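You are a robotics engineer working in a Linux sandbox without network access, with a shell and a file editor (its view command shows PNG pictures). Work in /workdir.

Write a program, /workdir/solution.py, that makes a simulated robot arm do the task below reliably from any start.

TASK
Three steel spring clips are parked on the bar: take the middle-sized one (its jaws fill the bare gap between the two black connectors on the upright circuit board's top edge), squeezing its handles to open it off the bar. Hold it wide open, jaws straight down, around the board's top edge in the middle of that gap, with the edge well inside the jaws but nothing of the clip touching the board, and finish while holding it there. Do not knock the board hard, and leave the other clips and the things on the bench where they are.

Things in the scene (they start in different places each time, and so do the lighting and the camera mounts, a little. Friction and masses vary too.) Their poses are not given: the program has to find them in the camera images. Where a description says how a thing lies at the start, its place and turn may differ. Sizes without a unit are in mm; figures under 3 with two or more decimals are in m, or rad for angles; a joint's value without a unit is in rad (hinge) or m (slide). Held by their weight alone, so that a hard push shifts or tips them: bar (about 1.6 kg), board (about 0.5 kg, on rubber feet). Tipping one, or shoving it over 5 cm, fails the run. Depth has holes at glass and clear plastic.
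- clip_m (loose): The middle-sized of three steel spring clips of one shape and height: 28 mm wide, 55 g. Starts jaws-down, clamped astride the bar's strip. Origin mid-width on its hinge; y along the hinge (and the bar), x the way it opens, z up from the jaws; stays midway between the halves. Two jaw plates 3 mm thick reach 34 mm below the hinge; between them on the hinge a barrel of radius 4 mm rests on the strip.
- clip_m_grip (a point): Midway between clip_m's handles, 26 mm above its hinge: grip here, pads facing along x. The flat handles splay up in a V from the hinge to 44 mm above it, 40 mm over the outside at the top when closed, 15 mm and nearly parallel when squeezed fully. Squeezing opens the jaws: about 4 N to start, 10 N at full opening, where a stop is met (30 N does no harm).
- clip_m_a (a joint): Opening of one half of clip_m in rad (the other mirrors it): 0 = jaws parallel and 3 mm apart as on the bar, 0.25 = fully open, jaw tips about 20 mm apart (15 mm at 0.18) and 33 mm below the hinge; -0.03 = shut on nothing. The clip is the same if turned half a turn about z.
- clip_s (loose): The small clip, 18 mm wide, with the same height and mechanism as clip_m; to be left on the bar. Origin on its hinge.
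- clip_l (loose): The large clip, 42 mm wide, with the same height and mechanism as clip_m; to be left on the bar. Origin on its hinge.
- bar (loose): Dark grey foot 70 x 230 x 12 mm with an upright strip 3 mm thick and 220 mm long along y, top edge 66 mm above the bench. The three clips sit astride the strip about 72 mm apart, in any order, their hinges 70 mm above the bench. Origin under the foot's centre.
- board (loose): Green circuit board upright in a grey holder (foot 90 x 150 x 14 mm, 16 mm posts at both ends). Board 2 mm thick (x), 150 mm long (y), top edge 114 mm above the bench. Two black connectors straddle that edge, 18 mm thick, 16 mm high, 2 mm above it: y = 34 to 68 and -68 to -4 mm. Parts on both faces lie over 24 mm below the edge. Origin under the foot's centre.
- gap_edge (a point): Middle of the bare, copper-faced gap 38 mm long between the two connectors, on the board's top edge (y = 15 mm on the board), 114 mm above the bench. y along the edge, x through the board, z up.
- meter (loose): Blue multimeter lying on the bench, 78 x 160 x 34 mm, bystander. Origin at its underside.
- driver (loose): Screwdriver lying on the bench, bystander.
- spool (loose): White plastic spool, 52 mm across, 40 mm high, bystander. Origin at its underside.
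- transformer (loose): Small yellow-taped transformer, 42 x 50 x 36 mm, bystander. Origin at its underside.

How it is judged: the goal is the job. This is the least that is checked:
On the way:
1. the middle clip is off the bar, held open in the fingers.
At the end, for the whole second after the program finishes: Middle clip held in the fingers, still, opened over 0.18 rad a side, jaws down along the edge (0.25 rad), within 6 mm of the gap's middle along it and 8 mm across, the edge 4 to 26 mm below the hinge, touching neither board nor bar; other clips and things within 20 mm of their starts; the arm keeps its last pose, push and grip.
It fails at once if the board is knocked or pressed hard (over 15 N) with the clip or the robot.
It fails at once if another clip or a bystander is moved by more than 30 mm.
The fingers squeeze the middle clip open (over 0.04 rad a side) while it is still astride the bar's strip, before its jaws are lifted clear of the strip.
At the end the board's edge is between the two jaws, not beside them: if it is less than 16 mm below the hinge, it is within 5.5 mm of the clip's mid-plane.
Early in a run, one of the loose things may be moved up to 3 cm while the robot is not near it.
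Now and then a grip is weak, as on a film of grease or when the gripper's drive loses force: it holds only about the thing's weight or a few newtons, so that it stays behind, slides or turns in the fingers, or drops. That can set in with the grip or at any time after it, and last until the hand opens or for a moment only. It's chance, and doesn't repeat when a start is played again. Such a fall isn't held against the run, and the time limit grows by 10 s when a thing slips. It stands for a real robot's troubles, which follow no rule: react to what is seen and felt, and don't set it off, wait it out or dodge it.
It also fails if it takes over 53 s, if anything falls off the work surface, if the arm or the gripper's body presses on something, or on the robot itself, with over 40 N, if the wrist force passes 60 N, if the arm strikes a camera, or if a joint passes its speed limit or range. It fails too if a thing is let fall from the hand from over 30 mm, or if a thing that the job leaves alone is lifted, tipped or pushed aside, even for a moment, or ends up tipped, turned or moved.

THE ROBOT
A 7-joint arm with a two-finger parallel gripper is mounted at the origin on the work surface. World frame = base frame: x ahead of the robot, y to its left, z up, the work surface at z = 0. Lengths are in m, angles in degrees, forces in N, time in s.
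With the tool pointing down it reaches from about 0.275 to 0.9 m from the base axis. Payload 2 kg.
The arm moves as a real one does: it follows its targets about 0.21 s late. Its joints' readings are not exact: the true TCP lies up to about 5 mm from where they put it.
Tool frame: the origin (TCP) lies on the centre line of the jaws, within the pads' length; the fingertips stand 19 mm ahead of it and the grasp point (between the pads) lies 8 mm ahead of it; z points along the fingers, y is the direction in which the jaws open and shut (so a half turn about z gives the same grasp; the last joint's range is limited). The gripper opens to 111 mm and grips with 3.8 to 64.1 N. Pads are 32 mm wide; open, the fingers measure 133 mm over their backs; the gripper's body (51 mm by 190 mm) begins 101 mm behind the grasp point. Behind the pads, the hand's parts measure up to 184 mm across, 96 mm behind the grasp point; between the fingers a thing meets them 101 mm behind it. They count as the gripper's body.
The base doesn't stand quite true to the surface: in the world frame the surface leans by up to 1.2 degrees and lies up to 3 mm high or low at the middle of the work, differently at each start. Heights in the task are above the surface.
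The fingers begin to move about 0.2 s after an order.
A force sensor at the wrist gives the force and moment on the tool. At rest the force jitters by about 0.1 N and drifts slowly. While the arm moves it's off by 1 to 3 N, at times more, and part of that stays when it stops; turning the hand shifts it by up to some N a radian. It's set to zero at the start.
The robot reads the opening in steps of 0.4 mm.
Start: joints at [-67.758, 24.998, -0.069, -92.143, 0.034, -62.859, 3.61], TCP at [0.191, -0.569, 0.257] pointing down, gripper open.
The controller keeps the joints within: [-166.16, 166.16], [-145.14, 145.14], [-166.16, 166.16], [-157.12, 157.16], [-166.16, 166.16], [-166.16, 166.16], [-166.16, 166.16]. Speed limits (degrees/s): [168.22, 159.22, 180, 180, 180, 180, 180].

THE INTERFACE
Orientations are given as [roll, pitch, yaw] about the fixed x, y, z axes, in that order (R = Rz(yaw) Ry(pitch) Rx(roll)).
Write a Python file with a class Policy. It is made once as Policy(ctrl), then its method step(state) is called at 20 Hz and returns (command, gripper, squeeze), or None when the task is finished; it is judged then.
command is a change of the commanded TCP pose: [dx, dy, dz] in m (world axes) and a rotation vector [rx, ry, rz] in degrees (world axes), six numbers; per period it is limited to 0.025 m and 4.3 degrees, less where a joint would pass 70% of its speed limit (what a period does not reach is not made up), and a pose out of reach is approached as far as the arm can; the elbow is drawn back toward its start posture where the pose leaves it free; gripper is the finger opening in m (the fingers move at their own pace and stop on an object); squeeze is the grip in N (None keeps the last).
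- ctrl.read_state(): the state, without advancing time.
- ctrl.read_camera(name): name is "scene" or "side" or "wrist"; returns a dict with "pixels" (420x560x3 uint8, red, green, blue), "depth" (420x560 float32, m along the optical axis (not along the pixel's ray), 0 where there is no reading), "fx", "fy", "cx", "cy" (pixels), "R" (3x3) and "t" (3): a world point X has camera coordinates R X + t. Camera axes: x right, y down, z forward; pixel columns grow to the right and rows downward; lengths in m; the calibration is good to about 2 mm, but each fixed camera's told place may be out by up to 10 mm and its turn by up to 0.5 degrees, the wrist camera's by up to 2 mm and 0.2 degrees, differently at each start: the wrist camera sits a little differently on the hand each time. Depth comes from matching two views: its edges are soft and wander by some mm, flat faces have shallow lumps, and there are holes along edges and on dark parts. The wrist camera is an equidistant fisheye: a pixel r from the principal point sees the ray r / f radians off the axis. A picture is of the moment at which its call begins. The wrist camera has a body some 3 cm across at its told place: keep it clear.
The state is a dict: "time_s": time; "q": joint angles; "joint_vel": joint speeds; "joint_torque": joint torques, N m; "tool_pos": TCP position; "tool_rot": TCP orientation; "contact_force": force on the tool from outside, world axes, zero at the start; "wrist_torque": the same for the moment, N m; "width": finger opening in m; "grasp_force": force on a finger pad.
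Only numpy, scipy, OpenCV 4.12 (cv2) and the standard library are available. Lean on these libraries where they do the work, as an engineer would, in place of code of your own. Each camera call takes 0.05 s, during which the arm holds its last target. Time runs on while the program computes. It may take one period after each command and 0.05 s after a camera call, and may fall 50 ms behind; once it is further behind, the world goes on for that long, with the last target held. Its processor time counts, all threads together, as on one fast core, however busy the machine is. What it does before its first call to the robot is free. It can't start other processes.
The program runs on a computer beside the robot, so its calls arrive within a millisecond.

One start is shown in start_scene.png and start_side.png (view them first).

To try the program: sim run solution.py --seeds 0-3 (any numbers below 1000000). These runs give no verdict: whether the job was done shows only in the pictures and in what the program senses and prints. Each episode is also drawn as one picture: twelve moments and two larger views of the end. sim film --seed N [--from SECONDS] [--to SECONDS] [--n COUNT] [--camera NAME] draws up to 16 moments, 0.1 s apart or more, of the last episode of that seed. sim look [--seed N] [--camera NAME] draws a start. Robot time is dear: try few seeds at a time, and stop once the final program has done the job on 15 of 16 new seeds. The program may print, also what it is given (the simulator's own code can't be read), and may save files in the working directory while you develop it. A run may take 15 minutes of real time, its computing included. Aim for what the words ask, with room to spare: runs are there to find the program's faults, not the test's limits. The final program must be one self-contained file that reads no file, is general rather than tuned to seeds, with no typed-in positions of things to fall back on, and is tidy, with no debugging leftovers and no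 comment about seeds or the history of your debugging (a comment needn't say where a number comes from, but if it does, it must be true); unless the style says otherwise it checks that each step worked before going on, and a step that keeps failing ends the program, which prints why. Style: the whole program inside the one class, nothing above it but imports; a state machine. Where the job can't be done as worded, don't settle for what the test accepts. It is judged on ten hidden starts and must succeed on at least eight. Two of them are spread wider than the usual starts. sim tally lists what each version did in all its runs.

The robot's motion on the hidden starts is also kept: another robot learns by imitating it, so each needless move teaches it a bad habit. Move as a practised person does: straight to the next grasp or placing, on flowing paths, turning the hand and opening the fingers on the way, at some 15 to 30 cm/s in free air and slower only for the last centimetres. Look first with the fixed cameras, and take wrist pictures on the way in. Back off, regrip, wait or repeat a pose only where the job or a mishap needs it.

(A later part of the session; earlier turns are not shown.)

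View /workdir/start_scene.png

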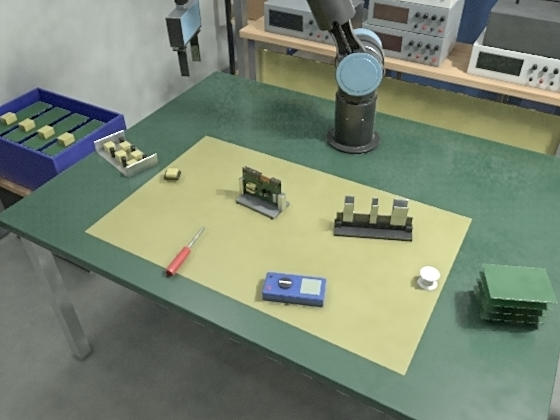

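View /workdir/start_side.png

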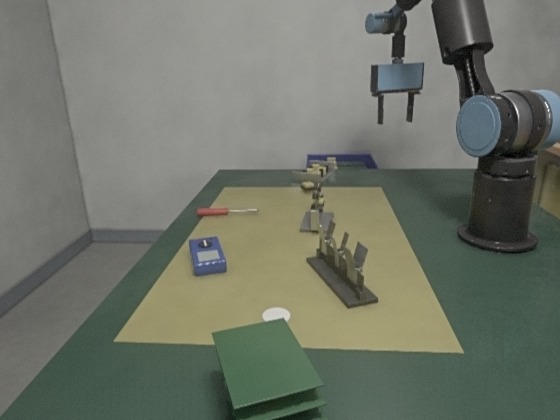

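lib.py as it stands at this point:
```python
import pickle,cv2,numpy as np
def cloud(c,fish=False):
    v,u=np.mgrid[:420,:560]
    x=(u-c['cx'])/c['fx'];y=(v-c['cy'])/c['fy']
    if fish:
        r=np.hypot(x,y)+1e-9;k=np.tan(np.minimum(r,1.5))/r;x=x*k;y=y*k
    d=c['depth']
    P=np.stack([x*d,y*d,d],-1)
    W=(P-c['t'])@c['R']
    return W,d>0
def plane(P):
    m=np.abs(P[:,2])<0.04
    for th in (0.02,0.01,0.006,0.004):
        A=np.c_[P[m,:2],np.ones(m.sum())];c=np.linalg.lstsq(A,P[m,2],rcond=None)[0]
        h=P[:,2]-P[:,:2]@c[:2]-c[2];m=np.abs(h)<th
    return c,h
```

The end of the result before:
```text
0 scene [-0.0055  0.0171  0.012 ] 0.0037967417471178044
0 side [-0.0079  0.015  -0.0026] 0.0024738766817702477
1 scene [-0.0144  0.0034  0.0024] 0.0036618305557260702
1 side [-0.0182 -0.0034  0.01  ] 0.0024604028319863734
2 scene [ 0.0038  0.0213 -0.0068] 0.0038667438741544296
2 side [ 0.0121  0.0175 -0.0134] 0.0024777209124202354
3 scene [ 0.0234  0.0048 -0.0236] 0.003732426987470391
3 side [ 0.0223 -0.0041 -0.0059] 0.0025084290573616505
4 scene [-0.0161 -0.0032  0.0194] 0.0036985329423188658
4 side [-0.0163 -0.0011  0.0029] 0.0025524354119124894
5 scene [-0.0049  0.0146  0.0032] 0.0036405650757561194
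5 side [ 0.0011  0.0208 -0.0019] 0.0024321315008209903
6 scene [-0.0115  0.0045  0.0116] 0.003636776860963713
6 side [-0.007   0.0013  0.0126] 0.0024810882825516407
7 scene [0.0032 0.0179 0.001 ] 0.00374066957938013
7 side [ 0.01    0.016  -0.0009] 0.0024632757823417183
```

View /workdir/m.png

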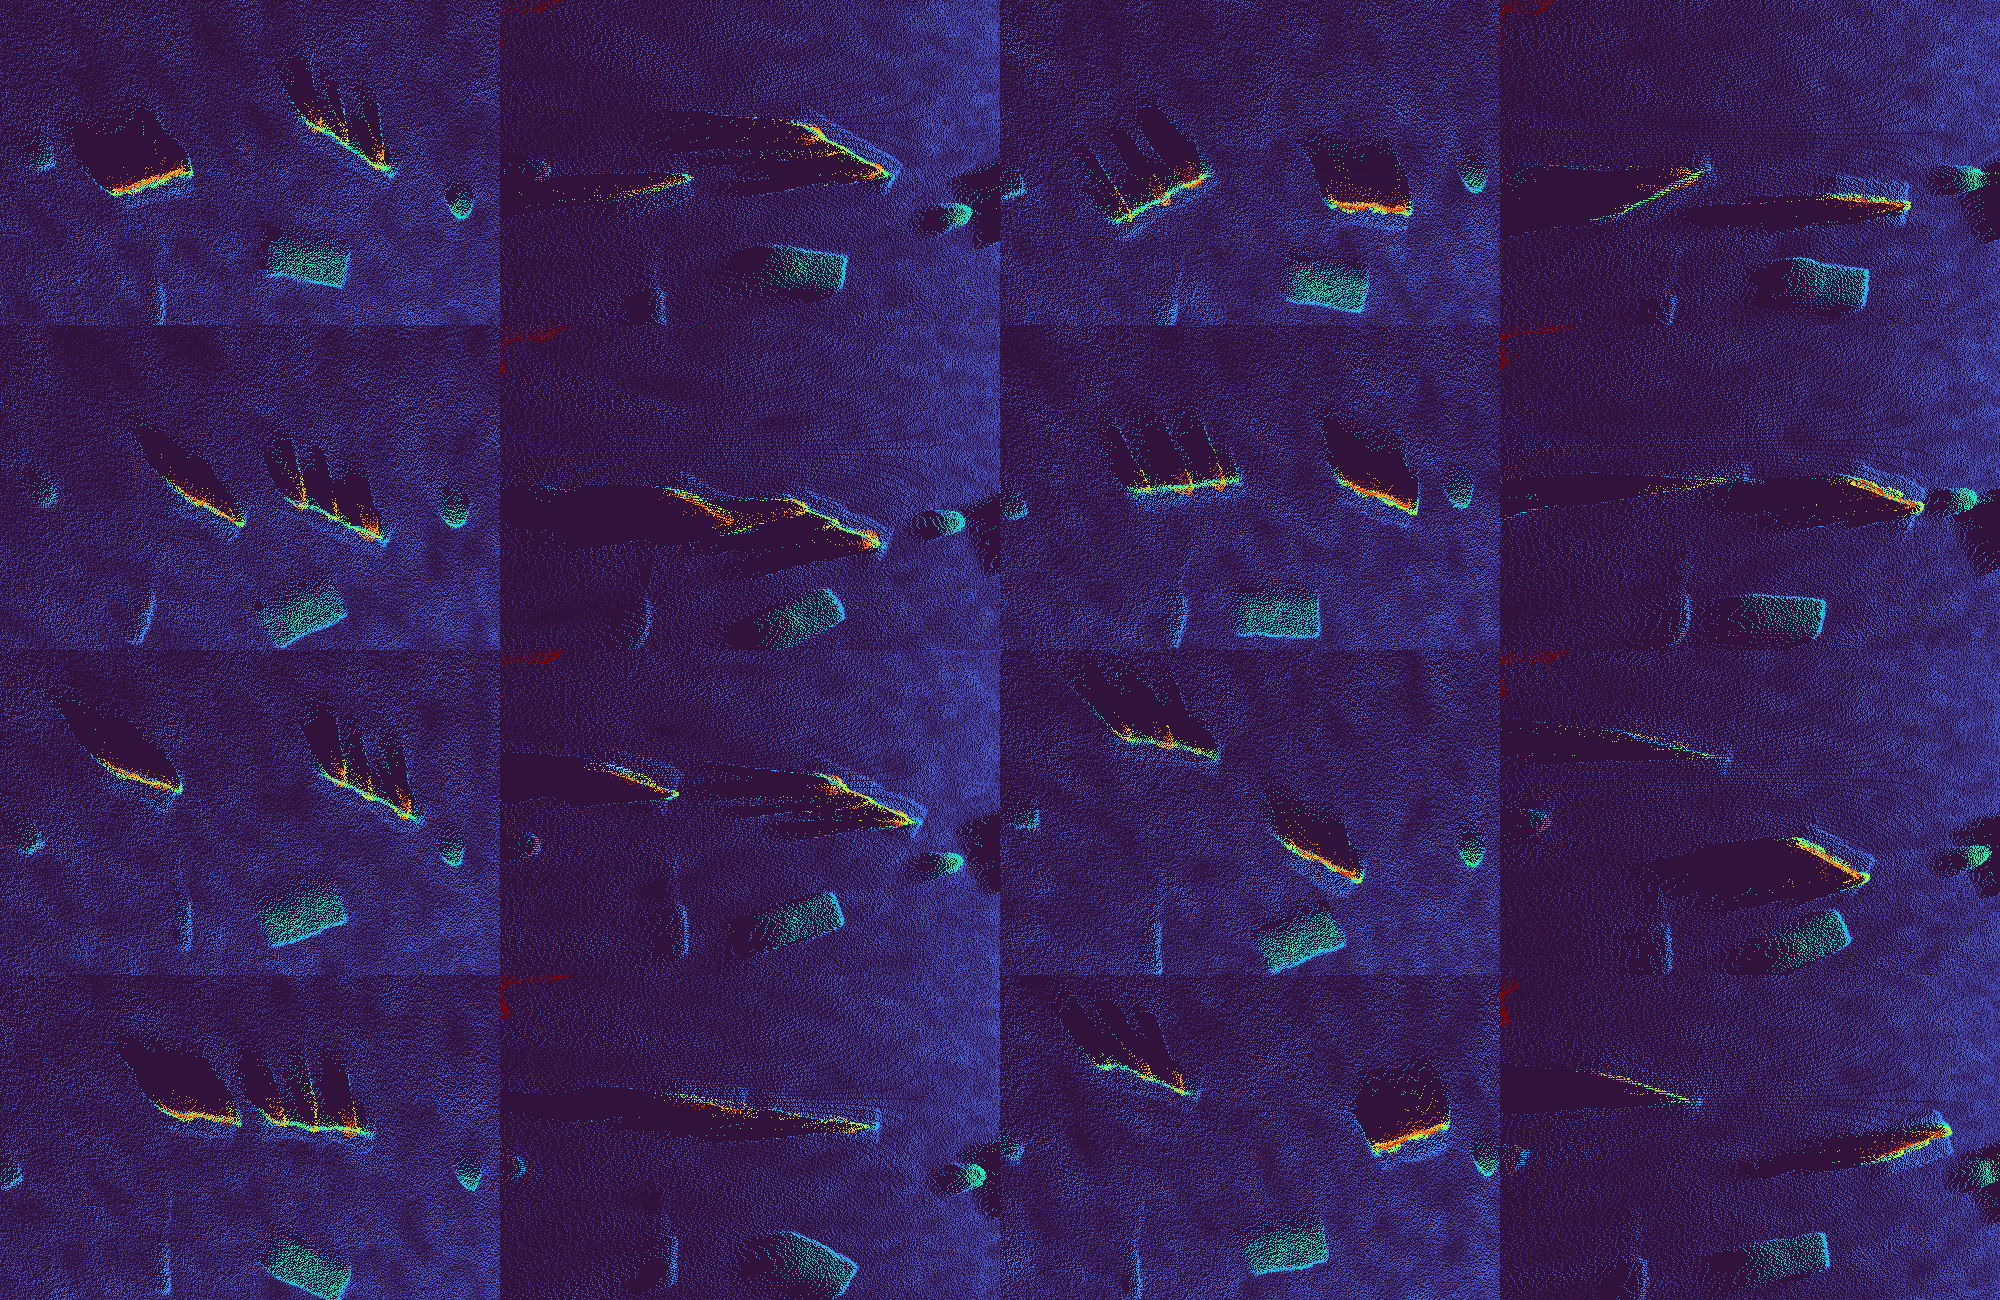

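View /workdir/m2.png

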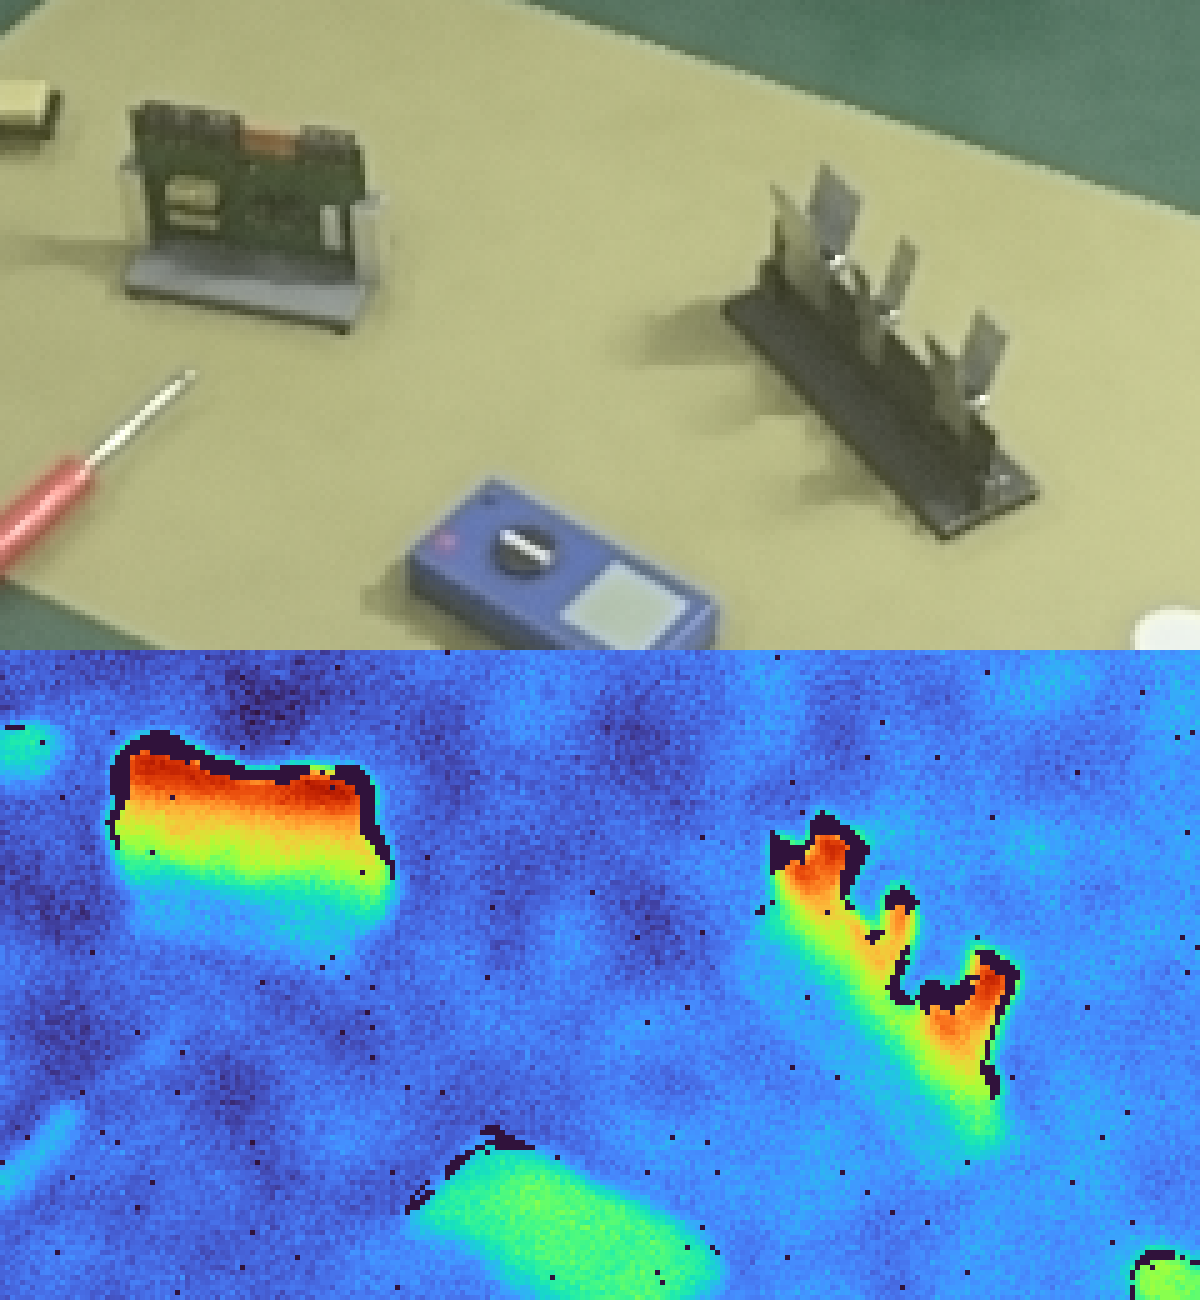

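```bash
cd /workdir; cat > co.py <<'E'
from lib import *
import time
def lines(c):
    W,ok=cloud(c);P=W[ok];r=np.hypot(P[:,0],P[:,1]);P=P[(P[:,0]>.2)&(P[:,0]<.85)&(abs(P[:,1])<.5)]
    pl,h=plane(P[::7]);h=P[:,2]-P[:,:2]@pl[:2]-pl[2]
    Q=P[(h>.045)&(h<.125)];H=h[(h>.045)&(h<.125)]
    out=[]
    for it in range(2):
        best=(0,)
        for a in np.radians(np.arange(0,180,2)):
            u=np.array([np.cos(a),np.sin(a)]);n=np.array([-u[1],u[0]])
            s=Q[:,:2]@u;t=Q[:,:2]@n
            G=np.zeros((500,500),np.float32);np.add.at(G,((s/.004+250).astype(int),(t/.004+250).astype(int)),1)
            G=cv2.boxFilter(G,-1,(3,41),normalize=False);_,m,_,l=cv2.minMaxLoc(G)
            if m>best[0]:best=(m,a,u*(l[1]-249.5)*.004+n*(l[0]-249.5)*.004,u,n)
        m,a,p,u,n=best
        k=(abs((Q[:,:2]-p)@u)<.14)&(abs((Q[:,:2]-p)@n)<.02)
        s=(Q[k,:2]-p)@u;lo,hi=np.percentile(s,[1,99])
        out.append((p+u*(lo+hi)/2,np.degrees(a),hi-lo));Q=Q[~k]
    return pl,sorted(out,key=lambda o:-o[2])
if __name__=='__main__':
  for k in range(8):
    print(k,lines(pickle.load(open(f'd/s{k}.pkl','rb'))['scene']))
E
python3 co.py
cat > ex.py <<'E'
import numpy as np, pickle, sys
sys.path.insert(0,'/workdir')
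from scipy.spatial.transform import Rotation as Ro
import co
class Policy:
    def __init__(s,c):
        s.c=c;s.g=s.run();s.log=[];s.pics=[];s.w=.075;s.f=20
    def step(s,st):
        s.st=st
        r=next(s.g,None)
        s.log.append((st,r))
        if r is None: pickle.dump((s.log,s.pics),open('/workdir/ex.pkl','wb'))
        return r
    def pic(s,tag):
        st=s.c.read_state();s.pics.append((tag,st,s.c.read_camera('wrist')))
    def go(s,p,yaw,T,pics=0):
        n=int(T*20);p0=s.p.copy();y0=s.y
        for i in range(1,n+1):
            x=i/n;b=x**3*(10-15*x+6*x*x);q=p0+(p-p0)*b;y=y0+(yaw-y0)*b
            if pics and i%pics==0:s.pic('mv')
            yield ([*(q-s.p),0,0,y-s.y],s.w,s.f);s.p=q;s.y=y
        for i in range(10): yield ([0]*6,s.w,s.f)
    def run(s):
        s.p=s.st['tool_pos'].copy();s.y=s.st['tool_rot'][2]
        pl,(bar,brd)=co.lines(s.c.read_camera('scene'))
        for o in (brd,bar):
            for z in (.24,.19,.15):
                yield from s.go(np.r_[o[0],z],o[1]-180,2.5 if z==.24 else .7,10 if z==.24 else 0)
                s.pic('h');print(s.st['tool_pos'],s.p,s.st['q'])
E
sim run ex.py --seeds 0
```

```text
0 (array([-0.0054892 ,  0.01713066,  0.01194078]), [(array([0.48624464, 0.18797642]), np.float64(56.0), np.float64(0.19681418580563684)), (array([ 0.5620977 , -0.19708137]), np.float64(106.0), np.float64(0.16350164254356278))])
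1 (array([-0.01422461,  0.00326625,  0.00225194]), [(array([ 0.59988773, -0.17605064]), np.float64(116.00000000000001), np.float64(0.1997418017373393)), (array([0.61629318, 0.24072206]), np.float64(86.0), np.float64(0.1591014941817927))])
2 (array([ 0.00380502,  0.02137902, -0.00679397]), [(array([0.58671854, 0.17208692]), np.float64(66.0), np.float64(0.19289425800438656)), (array([ 0.55993489, -0.09016432]), np.float64(59.99999999999999), np.float64(0.17019810577230393))])
3 (array([ 0.02332936,  0.00483239, -0.02362744]), [(array([ 0.52430586, -0.12943144]), np.float64(94.0), np.float64(0.20475242437944918)), (array([0.54067122, 0.25440456]), np.float64(68.0), np.float64(0.1679790832453873))])
4 (array([-0.01654216, -0.00302311,  0.01967579]), [(array([0.49082018, 0.23529435]), np.float64(64.0), np.float64(0.19561586603728043)), (array([ 0.45665918, -0.21905368]), np.float64(72.0), np.float64(0.17100725243182469))])
5 (array([-0.00498276,  0.01454862,  0.00312815]), [(array([ 0.38982205, -0.17334028]), np.float64(80.0), np.float64(0.19943429876314467)), (array([0.62382082, 0.14299855]), np.float64(64.0), np.float64(0.1727710719887247))])
6 (array([-0.0114688 ,  0.00456048,  0.01153349]), [(array([ 0.48538031, -0.06963323]), np.float64(84.0), np.float64(0.21784349160541544)), (array([0.50694473, 0.13553853]), np.float64(84.0), np.float64(0.18199319745642079))])
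7 (array([0.00344457, 0.0177577 , 0.00089204]), [(array([ 0.39747724, -0.21746954]), np.float64(68.0), np.float64(0.19774428817335626)), (array([0.52426584, 0.3216443 ]), np.float64(108.0), np.float64(0.1574157088398626))])
seed 0: ran (12.95 s)
  peaks (forces smoothed over 0.04 s; joint_speed as a share of its limit): {'wrist_N': 1.2, 'joint_speed': 0.37}
  printed:
    [ 0.56190125 -0.19743632  0.24010244] [ 0.5620977  -0.19708137  0.24      ] [-19.05745014  24.57961615   4.70722921 -95.16772562  -2.26346683
     -60.337557    60.37422386]
    [ 0.56199701 -0.19715276  0.19052391] [ 0.5620977  -0.19708137  0.19      ] [-17.47816868  27.85209485   2.55843658 -97.84805429  -1.47340139
     -54.29960618  59.64349437]
    [ 0.5620737  -0.19714506  0.15049604] [ 0.5620977  -0.19708137  0.15      ] [-16.53739031  30.8018684    1.24432852 -99.60877544  -0.83780017
     -49.56241286  59.07297801]
    [0.48636095 0.18804441 0.24014671] [0.48624464 0.18797642 0.24      ] [  29.97340103   19.70882647   -5.98541283 -103.61168715    2.40955674
      -56.77486833  147.01303049]
    [0.48614236 0.18820168 0.19023776] [0.48624464 0.18797642 0.19      ] [  29.18141848   22.89541865   -5.04162185 -107.01906017    2.60633168
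      -50.17427188  146.88368318]
    [0.48625009 0.18808281 0.15033634] [0.48624464 0.18797642 0.15      ] [  28.64463759   25.87548702   -4.39284421 -109.27576641    2.73602082
      -44.91475593  146.74186342]
seed 0 drawn, picture: /workdir/pics/film_9_0.png
1 run
```

```bash
cd /workdir; cp ex.pkl ex0.pkl; cat > v.py <<'E'
from lib import *
log,pics=pickle.load(open('ex.pkl','rb'))
ims=[];
for tag,st,c in pics:
    W,ok=cloud(c,True)
    b=cv2.applyColorMap(np.where(ok,np.clip(W[...,2]/.13*235+20,1,255),0).astype(np.uint8),cv2.COLORMAP_TURBO)
    ims.append((tag,c['pixels'][...,::-1],b))
h=[i for i in ims if i[0]=='h']
cv2.imwrite('m.png',np.vstack([np.hstack([i[k] for i in h[j:j+3]]) for j in (0,3) for k in (1,2)]))
h=[i for i in ims if i[0]=='mv']
cv2.imwrite('m2.png',np.vstack([np.hstack([i[1] for i in h[j:j+3]]) for j in (1,6)]))
E
python3 v.py
```

View /workdir/m.png

View /workdir/m2.png

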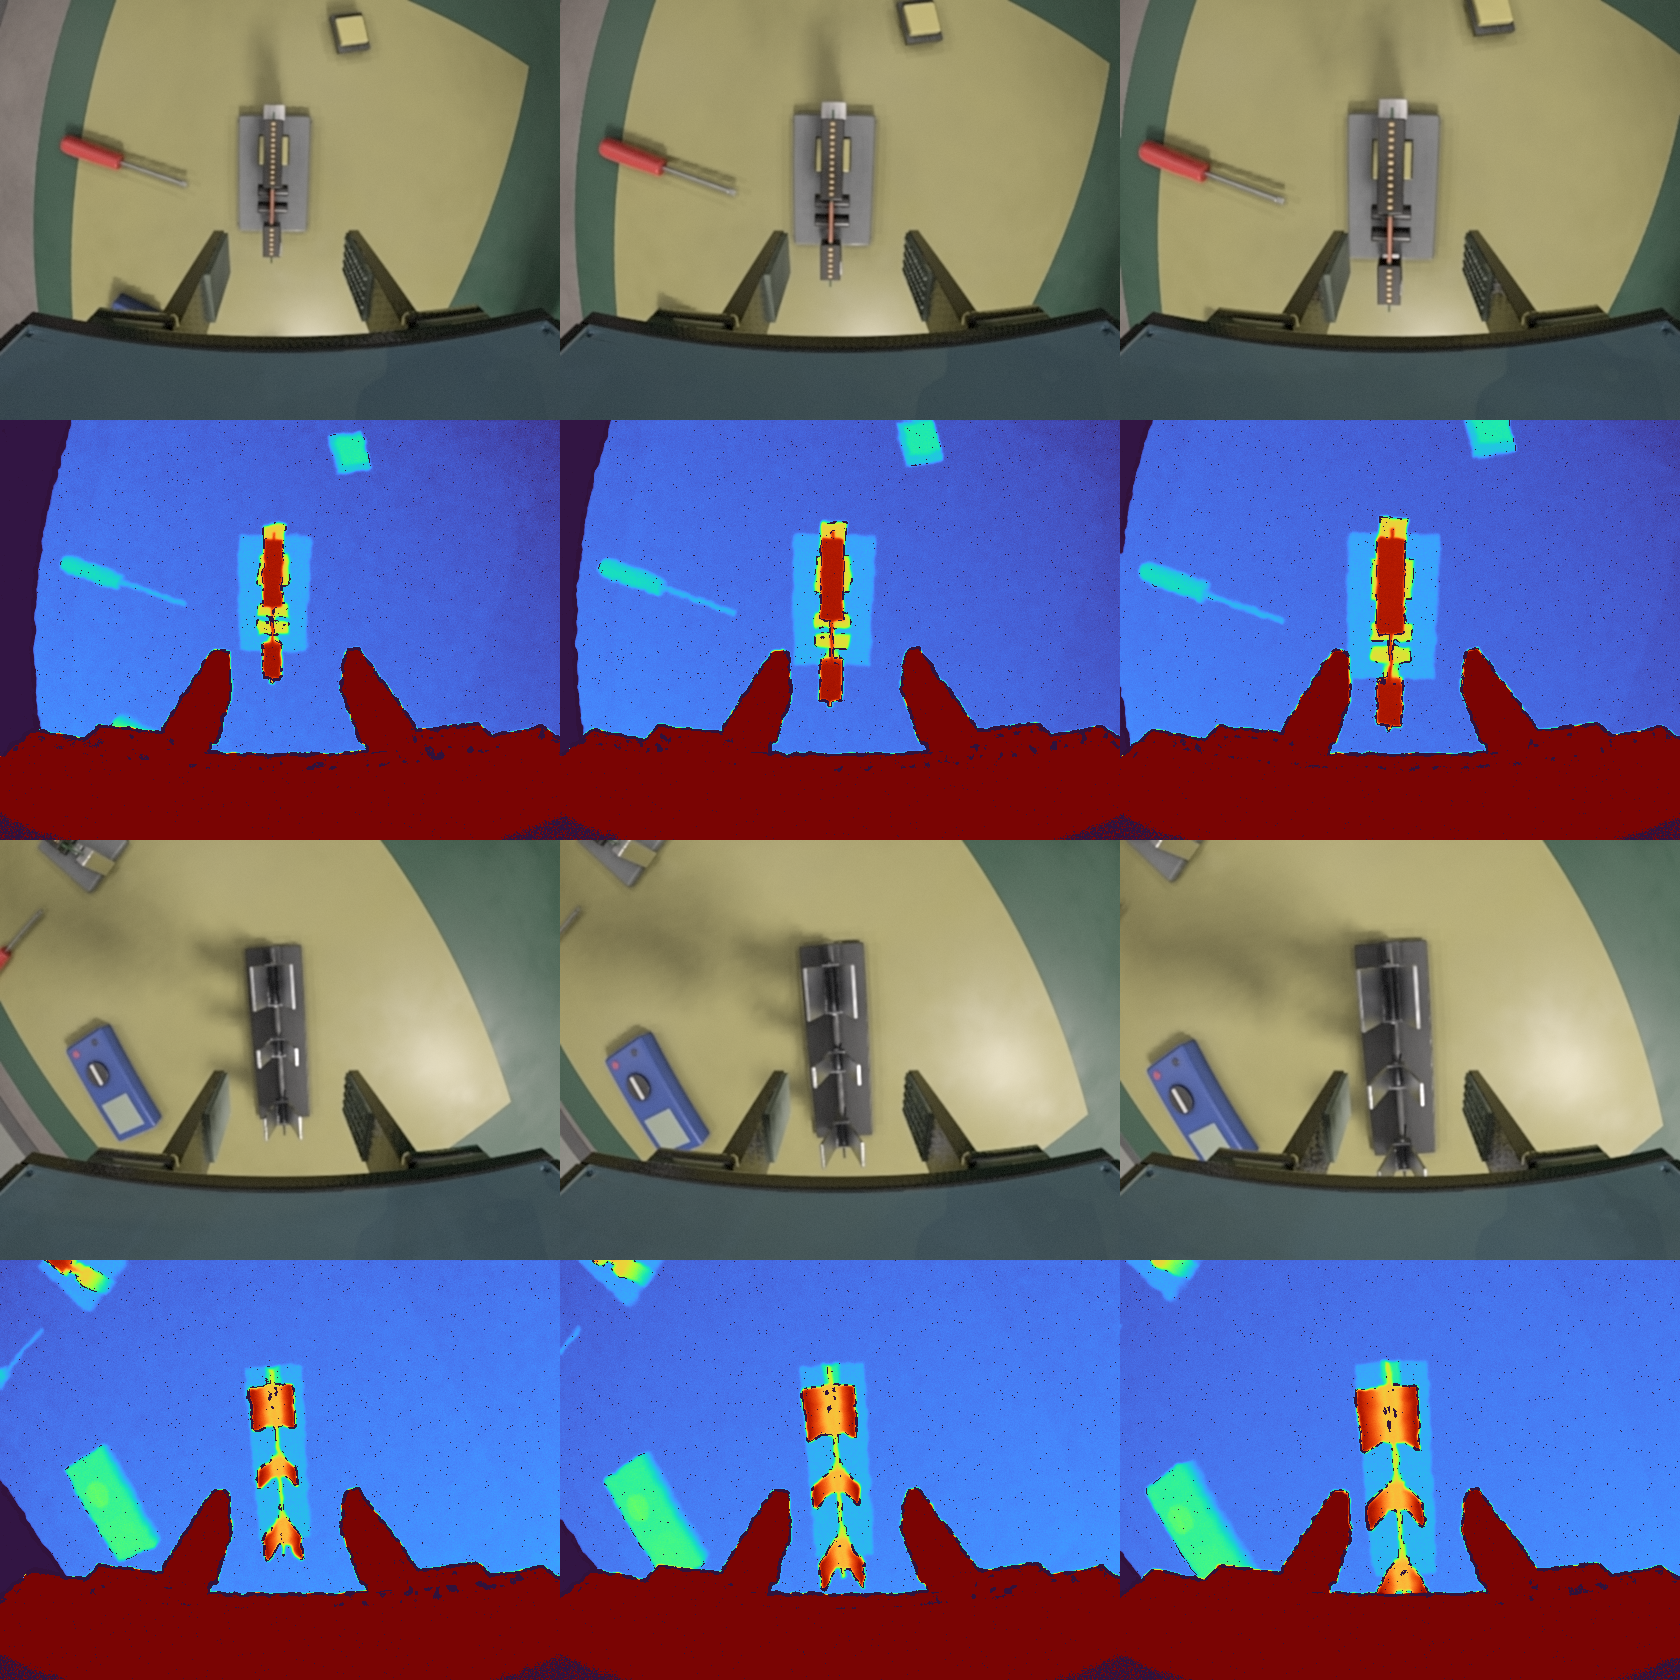

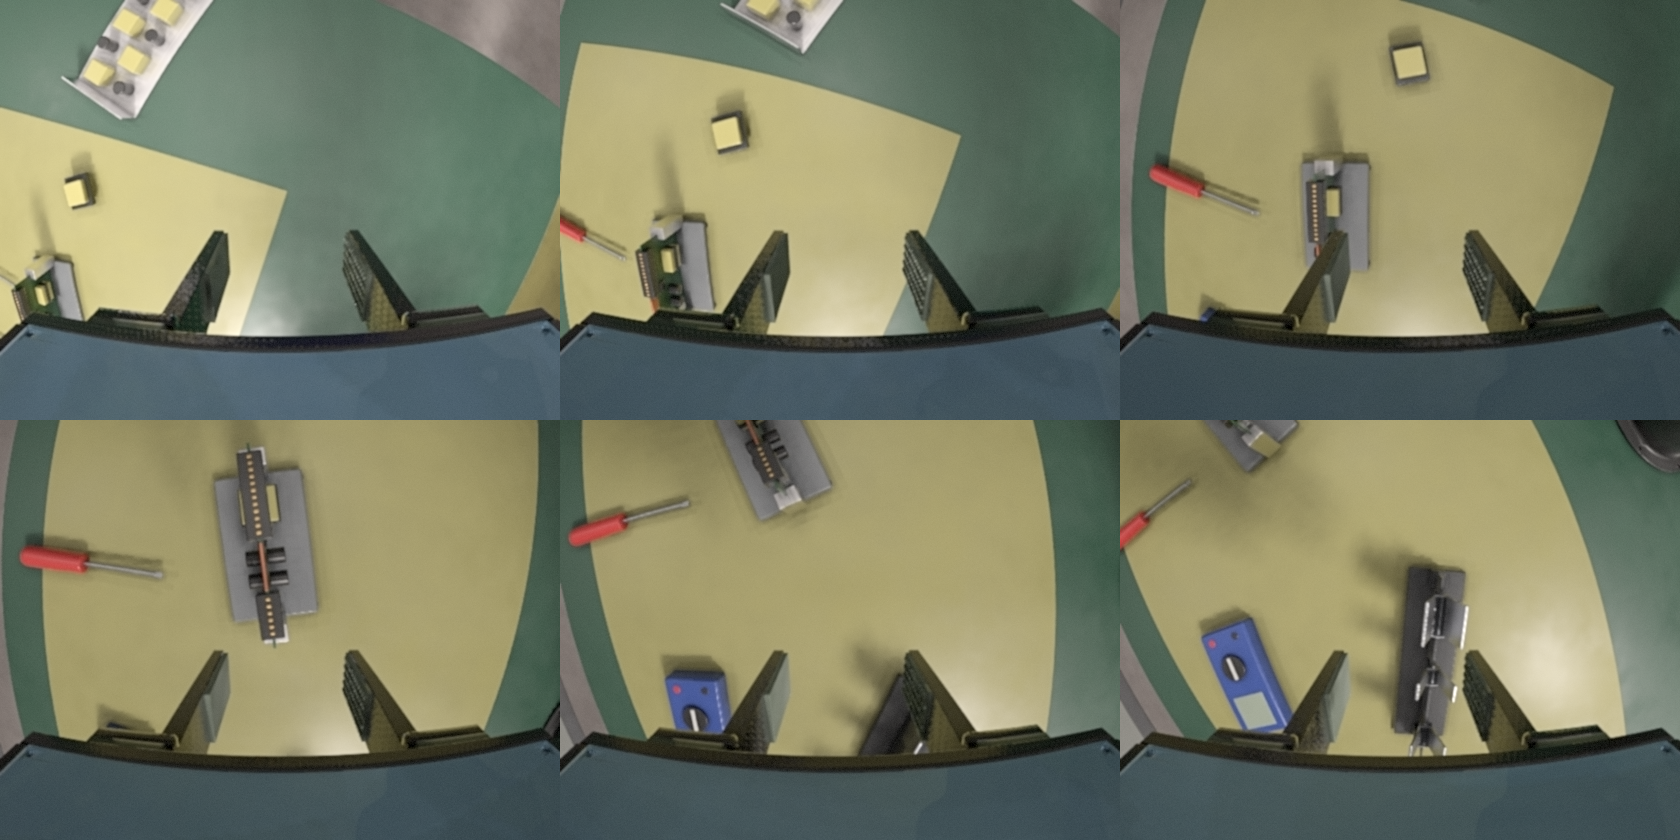

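```bash
cd /workdir; cat > v2.py <<'E'
from lib import *
from scipy.spatial.transform import Rotation as Ro
np.set_printoptions(precision=4,suppress=True,linewidth=160)
log,pics=pickle.load(open('ex.pkl','rb'))
ims=[]
for tag,st,c in pics:
    W,ok=cloud(c,True);P=W[ok]
    Rt=Ro.from_euler('xyz',st['tool_rot'],degrees=True).as_matrix()
    cam=-c['R'].T@c['t']
    Q=P[np.linalg.norm(P[:,:2]-cam[:2],axis=1)<.25]
    pl,_=plane(Q);h=P[:,2]-P[:,:2]@pl[:2]-pl[2]
    print(tag,round(st['time_s'],2),(Rt.T@(cam-st['tool_pos']))*1000,Ro.from_matrix(Rt.T@c['R'].T).as_euler('xyz',degrees=True),pl,pl@[.53,0,1],h[abs(h)<.004].std().round(5))
    if tag=='h':
        o,a=((.562,-.197),106) if st['time_s']<6.8 else ((.486,.188),56)
        u=np.array([np.cos(np.radians(a)),np.sin(np.radians(a))]);n=np.array([-u[1],u[0]])
        s=(P[:,:2]-o)@u;t=(P[:,:2]-o)@n
        k=(abs(s)<.125)&(abs(t)<.03)&(h>-.005)&(h<.13)
        im=np.zeros((240+540,1000),np.uint8);oo=np.argsort(h[k]);S,T,H=s[k][oo],t[k][oo],h[k][oo]
        im[((T+.03)*4000).astype(int),((S+.125)*4000).astype(int)]=np.clip(H/.13*235+20,1,255)
        im[((.13-H)*4000).astype(int)+239,((S+.125)*4000).astype(int)]=np.clip(T/.06*235+130,1,255)
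        ims.append(cv2.applyColorMap(cv2.dilate(im,np.ones((2,2))),cv2.COLORMAP_TURBO))
cv2.imwrite('m.png',np.vstack([np.hstack([ims[0],ims[2]]),np.hstack([ims[3],ims[5]])]))
p=log[0][0]['tool_pos'].copy()
for st,r in log[:75]:
    print(round(st['time_s'],2),p,st['tool_pos'],st['width'],st['contact_force'])
    p=p+r[0][:3]
E
python3 v2.py
```

View /workdir/m.png

```text
mv 0.5 [  83.4924   -2.1012 -178.7764] [-15.3376   0.0305  90.0343] [0.009  0.0113 0.0076] 0.012369449955402189 0.00101
mv 1.05 [  83.4907   -2.0834 -178.7762] [-15.3362   0.029   90.0367] [0.01   0.0126 0.0075] 0.012806733310675045 0.00107
mv 1.6 [  83.5009   -2.0868 -178.7605] [-15.3375   0.0319  90.0362] [0.0087 0.0154 0.0078] 0.012404062567774708 0.00103
mv 2.15 [  83.4898   -2.0988 -178.7931] [-15.3356   0.0288  90.0361] [0.0069 0.016  0.0074] 0.011107917475319081 0.00099
mv 2.7 [  83.4841   -2.1235 -178.8044] [-15.3361   0.0267  90.035 ] [0.0065 0.0163 0.0071] 0.010582214187869728 0.00098
h 3.3 [  83.4953   -2.0802 -178.7692] [-15.337    0.0314  90.0369] [0.0066 0.0164 0.007 ] 0.010519664634475116 0.00098
h 4.55 [  83.5011   -2.1142 -178.7897] [-15.3356   0.0274  90.0358] [0.0065 0.0166 0.0067] 0.010158988716808159 0.00092
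h 5.8 [  83.5145   -2.1    -178.7876] [-15.3362   0.0285  90.0366] [0.0065 0.0168 0.0065] 0.00988783357887187 0.00087
mv 6.3 [  83.4776   -2.1227 -178.7902] [-15.3364   0.029   90.0318] [0.0065 0.0169 0.0064] 0.00987275057633765 0.00087
mv 6.85 [  83.5034   -2.0839 -178.7764] [-15.3372   0.0313  90.0395] [0.0062 0.0166 0.0062] 0.009480053394794881 0.00088
mv 7.4 [  83.4993   -2.1022 -178.7805] [-15.3358   0.0294  90.0357] [0.0052 0.0169 0.0062] 0.008906959227225671 0.00091
mv 7.95 [  83.5022   -2.106  -178.7877] [-15.3362   0.0289  90.0355] [0.0041 0.0174 0.0063] 0.008427965299138983 0.00097
mv 8.5 [  83.5094   -2.1    -178.7929] [-15.3358   0.0296  90.0356] [0.0037 0.0173 0.0063] 0.008215356771048501 0.00097
h 9.1 [  83.5116   -2.1068 -178.7859] [-15.3363   0.0292  90.0369] [0.0036 0.0171 0.0063] 0.008231047000638331 0.00097
h 10.35 [  83.491    -2.1059 -178.7812] [-15.3359   0.0276  90.0325] [0.0035 0.0171 0.006 ] 0.007887329230609814 0.00091
h 11.6 [  83.5005   -2.0898 -178.7857] [-15.3353   0.0304  90.0374] [0.0035 0.0172 0.0057] 0.007602630539318262 0.00085
0.0 [ 0.191  -0.5688  0.2575] [ 0.191  -0.5688  0.2575] 0.111219 [0. 0. 0.]
0.1 [ 0.191  -0.5687  0.2575] [ 0.191  -0.5688  0.2575] 0.111219 [-0.0076 -0.0549  0.0379]
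0.15 [ 0.1912 -0.5685  0.2574] [ 0.191  -0.5688  0.2575] 0.111219 [ 0.0022  0.0421 -0.0121]
0.2 [ 0.1917 -0.568   0.2574] [ 0.191  -0.5688  0.2575] 0.111219 [-0.1038 -0.0178 -0.0804]
0.25 [ 0.1927 -0.5671  0.2574] [ 0.191  -0.5688  0.2575] 0.111219 [-0.0183 -0.0884 -0.0179]
0.3 [ 0.1942 -0.5656  0.2573] [ 0.191  -0.5688  0.2575] 0.104931 [-0.2605 -0.0854  0.0443]
0.35 [ 0.1963 -0.5634  0.2572] [ 0.1913 -0.5687  0.2577] 0.093141 [-0.2094  0.1124  0.3778]
0.4 [ 0.1992 -0.5606  0.2571] [ 0.192  -0.5681  0.2578] 0.081744 [-0.5275 -0.3079  0.3648]
0.45 [ 0.2028 -0.557   0.2569] [ 0.1932 -0.567   0.2577] 0.077421 [-0.1616 -0.3385  0.3678]
0.5 [ 0.2072 -0.5525  0.2567] [ 0.1949 -0.5652  0.2575] 0.075849 [-0.4483 -0.2962  0.1498]
0.6 [ 0.2125 -0.5472  0.2564] [ 0.2001 -0.5596  0.257 ] 0.075063 [-0.5027 -0.0167 -0.1877]
0.65 [ 0.2186 -0.5411  0.2562] [ 0.2031 -0.5567  0.257 ] 0.075063 [-0.3541  0.5707  0.1115]
0.7 [ 0.2256 -0.5341  0.2558] [ 0.2064 -0.5537  0.2569] 0.075063 [-0.944  -0.3731  0.1227]
0.75 [ 0.2334 -0.5263  0.2555] [ 0.2102 -0.5499  0.2567] 0.075063 [-1.4748 -1.0513  0.5405]
0.8 [ 0.2421 -0.5176  0.2551] [ 0.2149 -0.5451  0.2563] 0.075063 [-0.9854 -0.3419 -0.4116]
0.85 [ 0.2515 -0.5081  0.2546] [ 0.2205 -0.5393  0.2559] 0.075063 [-0.4245 -1.3109  0.1031]
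0.9 [ 0.2617 -0.4979  0.2541] [ 0.2272 -0.5324  0.2555] 0.075063 [-1.0216 -0.9332 -0.3292]
0.95 [ 0.2726 -0.487   0.2536] [ 0.2347 -0.5248  0.2553] 0.075063 [-0.8863 -1.066  -0.6379]
1.0 [ 0.2841 -0.4755  0.2531] [ 0.2431 -0.5165  0.255 ] 0.075063 [-0.3525 -0.2195 -0.5903]
1.05 [ 0.2962 -0.4634  0.2525] [ 0.2524 -0.5073  0.2547] 0.075063 [-0.528  -0.1858  0.3323]
1.15 [ 0.3088 -0.4508  0.2519] [ 0.2733 -0.4869  0.254 ] 0.075063 [ 1.0242  0.6246 -0.1437]
1.2 [ 0.3218 -0.4377  0.2513] [ 0.2829 -0.4773  0.2538] 0.075063 [ 1.1339  1.2174 -0.3249]
1.25 [ 0.3352 -0.4243  0.2507] [ 0.2919 -0.4686  0.2535] 0.075063 [-0.5598 -0.1648  0.153 ]
1.3 [ 0.3488 -0.4107  0.25  ] [ 0.3011 -0.4593  0.253 ] 0.075063 [-1.7938 -0.784  -0.1843]
1.35 [ 0.3627 -0.3968  0.2494] [ 0.3115 -0.4488  0.2524] 0.075063 [-1.2395  0.3675 -1.4404]
1.4 [ 0.3766 -0.3829  0.2487] [ 0.3232 -0.4371  0.2518] 0.075063 [-0.5688  0.9142 -0.5212]
1.45 [ 0.3905 -0.369   0.2481] [ 0.336  -0.4246  0.2512] 0.075063 [-0.4702 -1.4693 -0.1225]
1.5 [ 0.4043 -0.3552  0.2474] [ 0.3493 -0.4114  0.2506] 0.075063 [ 0.2127  0.8093 -0.0764]
1.55 [ 0.4179 -0.3415  0.2468] [ 0.363  -0.3979  0.2502] 0.075063 [-0.3275  0.7168  0.3342]
1.6 [ 0.4313 -0.3281  0.2462] [ 0.3769 -0.3842  0.2496] 0.075063 [0.018  0.9165 0.4835]
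1.7 [ 0.4443 -0.3151  0.2455] [ 0.404  -0.357   0.2488] 0.075063 [ 1.2021  0.8372 -0.0047]
1.75 [ 0.4569 -0.3024  0.2449] [ 0.4153 -0.3449  0.2484] 0.075063 [ 0.6979  1.4818 -0.1829]
1.8 [ 0.469  -0.2903  0.2444] [ 0.4249 -0.3343  0.2479] 0.075063 [-0.8606  0.7926 -0.3525]
1.85 [ 0.4805 -0.2788  0.2438] [ 0.4348 -0.3243  0.2475] 0.075063 [ 0.1259 -0.4535 -0.4568]
1.9 [ 0.4914 -0.2679  0.2433] [ 0.4455 -0.314   0.2471] 0.075063 [ 0.1443 -0.5828  0.0529]
1.95 [ 0.5016 -0.2577  0.2428] [ 0.4569 -0.303   0.2466] 0.075063 [ 1.19   -0.2659 -0.4828]
2.0 [ 0.511  -0.2482  0.2424] [ 0.4682 -0.2917  0.246 ] 0.075063 [ 0.1836 -0.1488  0.2671]
2.05 [ 0.5197 -0.2396  0.242 ] [ 0.4794 -0.2804  0.2454] 0.075063 [1.4581 0.4383 0.2562]
2.1 [ 0.5275 -0.2317  0.2416] [ 0.49   -0.2695  0.2448] 0.075063 [0.0221 0.3567 0.7583]
2.15 [ 0.5345 -0.2247  0.2413] [ 0.5    -0.2592  0.2443] 0.075063 [-0.292   0.9593 -0.4802]
2.25 [ 0.5406 -0.2186  0.241 ] [ 0.5177 -0.241   0.2432] 0.075063 [1.224  0.6831 0.751 ]
2.3 [ 0.5459 -0.2133  0.2408] [ 0.5245 -0.2337  0.2427] 0.075063 [0.5673 1.4431 0.4615]
2.35 [ 0.5503 -0.2089  0.2406] [ 0.53   -0.2279  0.2423] 0.075063 [ 0.2938  0.4877 -0.4606]
2.4 [ 0.5539 -0.2053  0.2404] [ 0.5349 -0.2229  0.2421] 0.075063 [-0.0048  0.1587 -0.5731]
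2.45 [ 0.5568 -0.2024  0.2402] [ 0.5398 -0.2185  0.242 ] 0.075063 [-0.0663  0.6841 -0.2005]
2.5 [ 0.5589 -0.2003  0.2401] [ 0.5444 -0.2143  0.2417] 0.075063 [-0.1422  0.0626 -0.2418]
2.55 [ 0.5604 -0.1988  0.2401] [ 0.5486 -0.2104  0.2414] 0.075063 [0.1668 0.2197 0.0182]
2.6 [ 0.5614 -0.1978  0.24  ] [ 0.5522 -0.207   0.2409] 0.075063 [ 0.0651 -0.1997 -0.131 ]
2.65 [ 0.5619 -0.1973  0.24  ] [ 0.555  -0.2041  0.2404] 0.075063 [ 0.5013  0.1694 -0.0298]
2.7 [ 0.5621 -0.1971  0.24  ] [ 0.5573 -0.2015  0.2401] 0.075063 [ 0.1212  0.5795 -0.515 ]
2.8 [ 0.5621 -0.1971  0.24  ] [ 0.5603 -0.1986  0.2399] 0.075063 [ 0.4731  0.3218 -0.3797]
2.85 [ 0.5621 -0.1971  0.24  ] [ 0.5609 -0.1983  0.24  ] 0.075063 [ 0.0956 -0.0602  0.0247]
2.9 [ 0.5621 -0.1971  0.24  ] [ 0.5611 -0.1982  0.2401] 0.075063 [ 0.1499 -0.1734  0.0306]
2.95 [ 0.5621 -0.1971  0.24  ] [ 0.5613 -0.1982  0.2402] 0.075063 [0.0858 0.0313 0.0461]
3.0 [ 0.5621 -0.1971  0.24  ] [ 0.5614 -0.1981  0.2403] 0.075063 [-0.0589 -0.2773  0.0065]
3.05 [ 0.5621 -0.1971  0.24  ] [ 0.5615 -0.1981  0.2403] 0.075063 [ 0.0558 -0.0912  0.0336]
3.1 [ 0.5621 -0.1971  0.24  ] [ 0.5616 -0.198   0.2403] 0.075063 [ 0.1829  0.1864 -0.0102]
3.15 [ 0.5621 -0.1971  0.24  ] [ 0.5617 -0.1978  0.2403] 0.075063 [ 0.1573 -0.0274 -0.2574]
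3.2 [ 0.5621 -0.1971  0.24  ] [ 0.5618 -0.1977  0.2402] 0.075063 [ 0.0014 -0.1311 -0.1118]
3.25 [ 0.5621 -0.1971  0.24  ] [ 0.5618 -0.1975  0.2401] 0.075063 [ 0.1226 -0.0815  0.0542]
3.3 [ 0.5621 -0.1971  0.24  ] [ 0.5619 -0.1974  0.2401] 0.075063 [ 0.0876 -0.0306 -0.0656]
3.4 [ 0.5621 -0.1971  0.2398] [ 0.5619 -0.1973  0.24  ] 0.075063 [-0.0084 -0.055   0.03  ]
3.45 [ 0.5621 -0.1971  0.2388] [ 0.562  -0.1972  0.24  ] 0.075063 [-0.0155 -0.0211 -0.02  ]
3.5 [ 0.5621 -0.1971  0.2365] [ 0.562  -0.1972  0.24  ] 0.075063 [ 0.0968  0.0998 -0.001 ]
3.55 [ 0.5621 -0.1971  0.2328] [ 0.5618 -0.1971  0.2397] 0.075063 [-0.0435 -0.072  -0.0415]
3.6 [ 0.5621 -0.1971  0.2277] [ 0.5621 -0.1972  0.2392] 0.075063 [-0.387   0.1447  0.008 ]
3.65 [ 0.5621 -0.1971  0.2216] [ 0.5627 -0.1974  0.2379] 0.075063 [-0.1279 -0.0889  0.3279]
3.7 [ 0.5621 -0.1971  0.215 ] [ 0.563  -0.1975  0.2353] 0.075063 [ 0.0846 -0.2407  0.8516]
3.75 [ 0.5621 -0.1971  0.2084] [ 0.563  -0.1975  0.2314] 0.075063 [0.03   0.0657 0.4027]
3.8 [ 0.5621 -0.1971  0.2023] [ 0.5627 -0.1974  0.2263] 0.075063 [ 0.3064 -0.2643  0.8039]
3.85 [ 0.5621 -0.1971  0.1972] [ 0.5625 -0.1973  0.2204] 0.075063 [ 0.5488 -0.1013  0.405 ]
3.9 [ 0.5621 -0.1971  0.1935] [ 0.5622 -0.1972  0.2142] 0.075063 [ 0.1894 -0.3117 -0.742 ]
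3.95 [ 0.5621 -0.1971  0.1912] [ 0.5619 -0.1971  0.2081] 0.075063 [-0.0005  0.414  -0.5053]
4.0 [ 0.5621 -0.1971  0.1902] [ 0.5617 -0.197   0.2025] 0.075063 [-0.6003  0.451  -0.5294]
4.05 [ 0.5621 -0.1971  0.19  ] [ 0.5615 -0.1969  0.198 ] 0.075063 [ 0.1106  0.0281 -0.4102]
```

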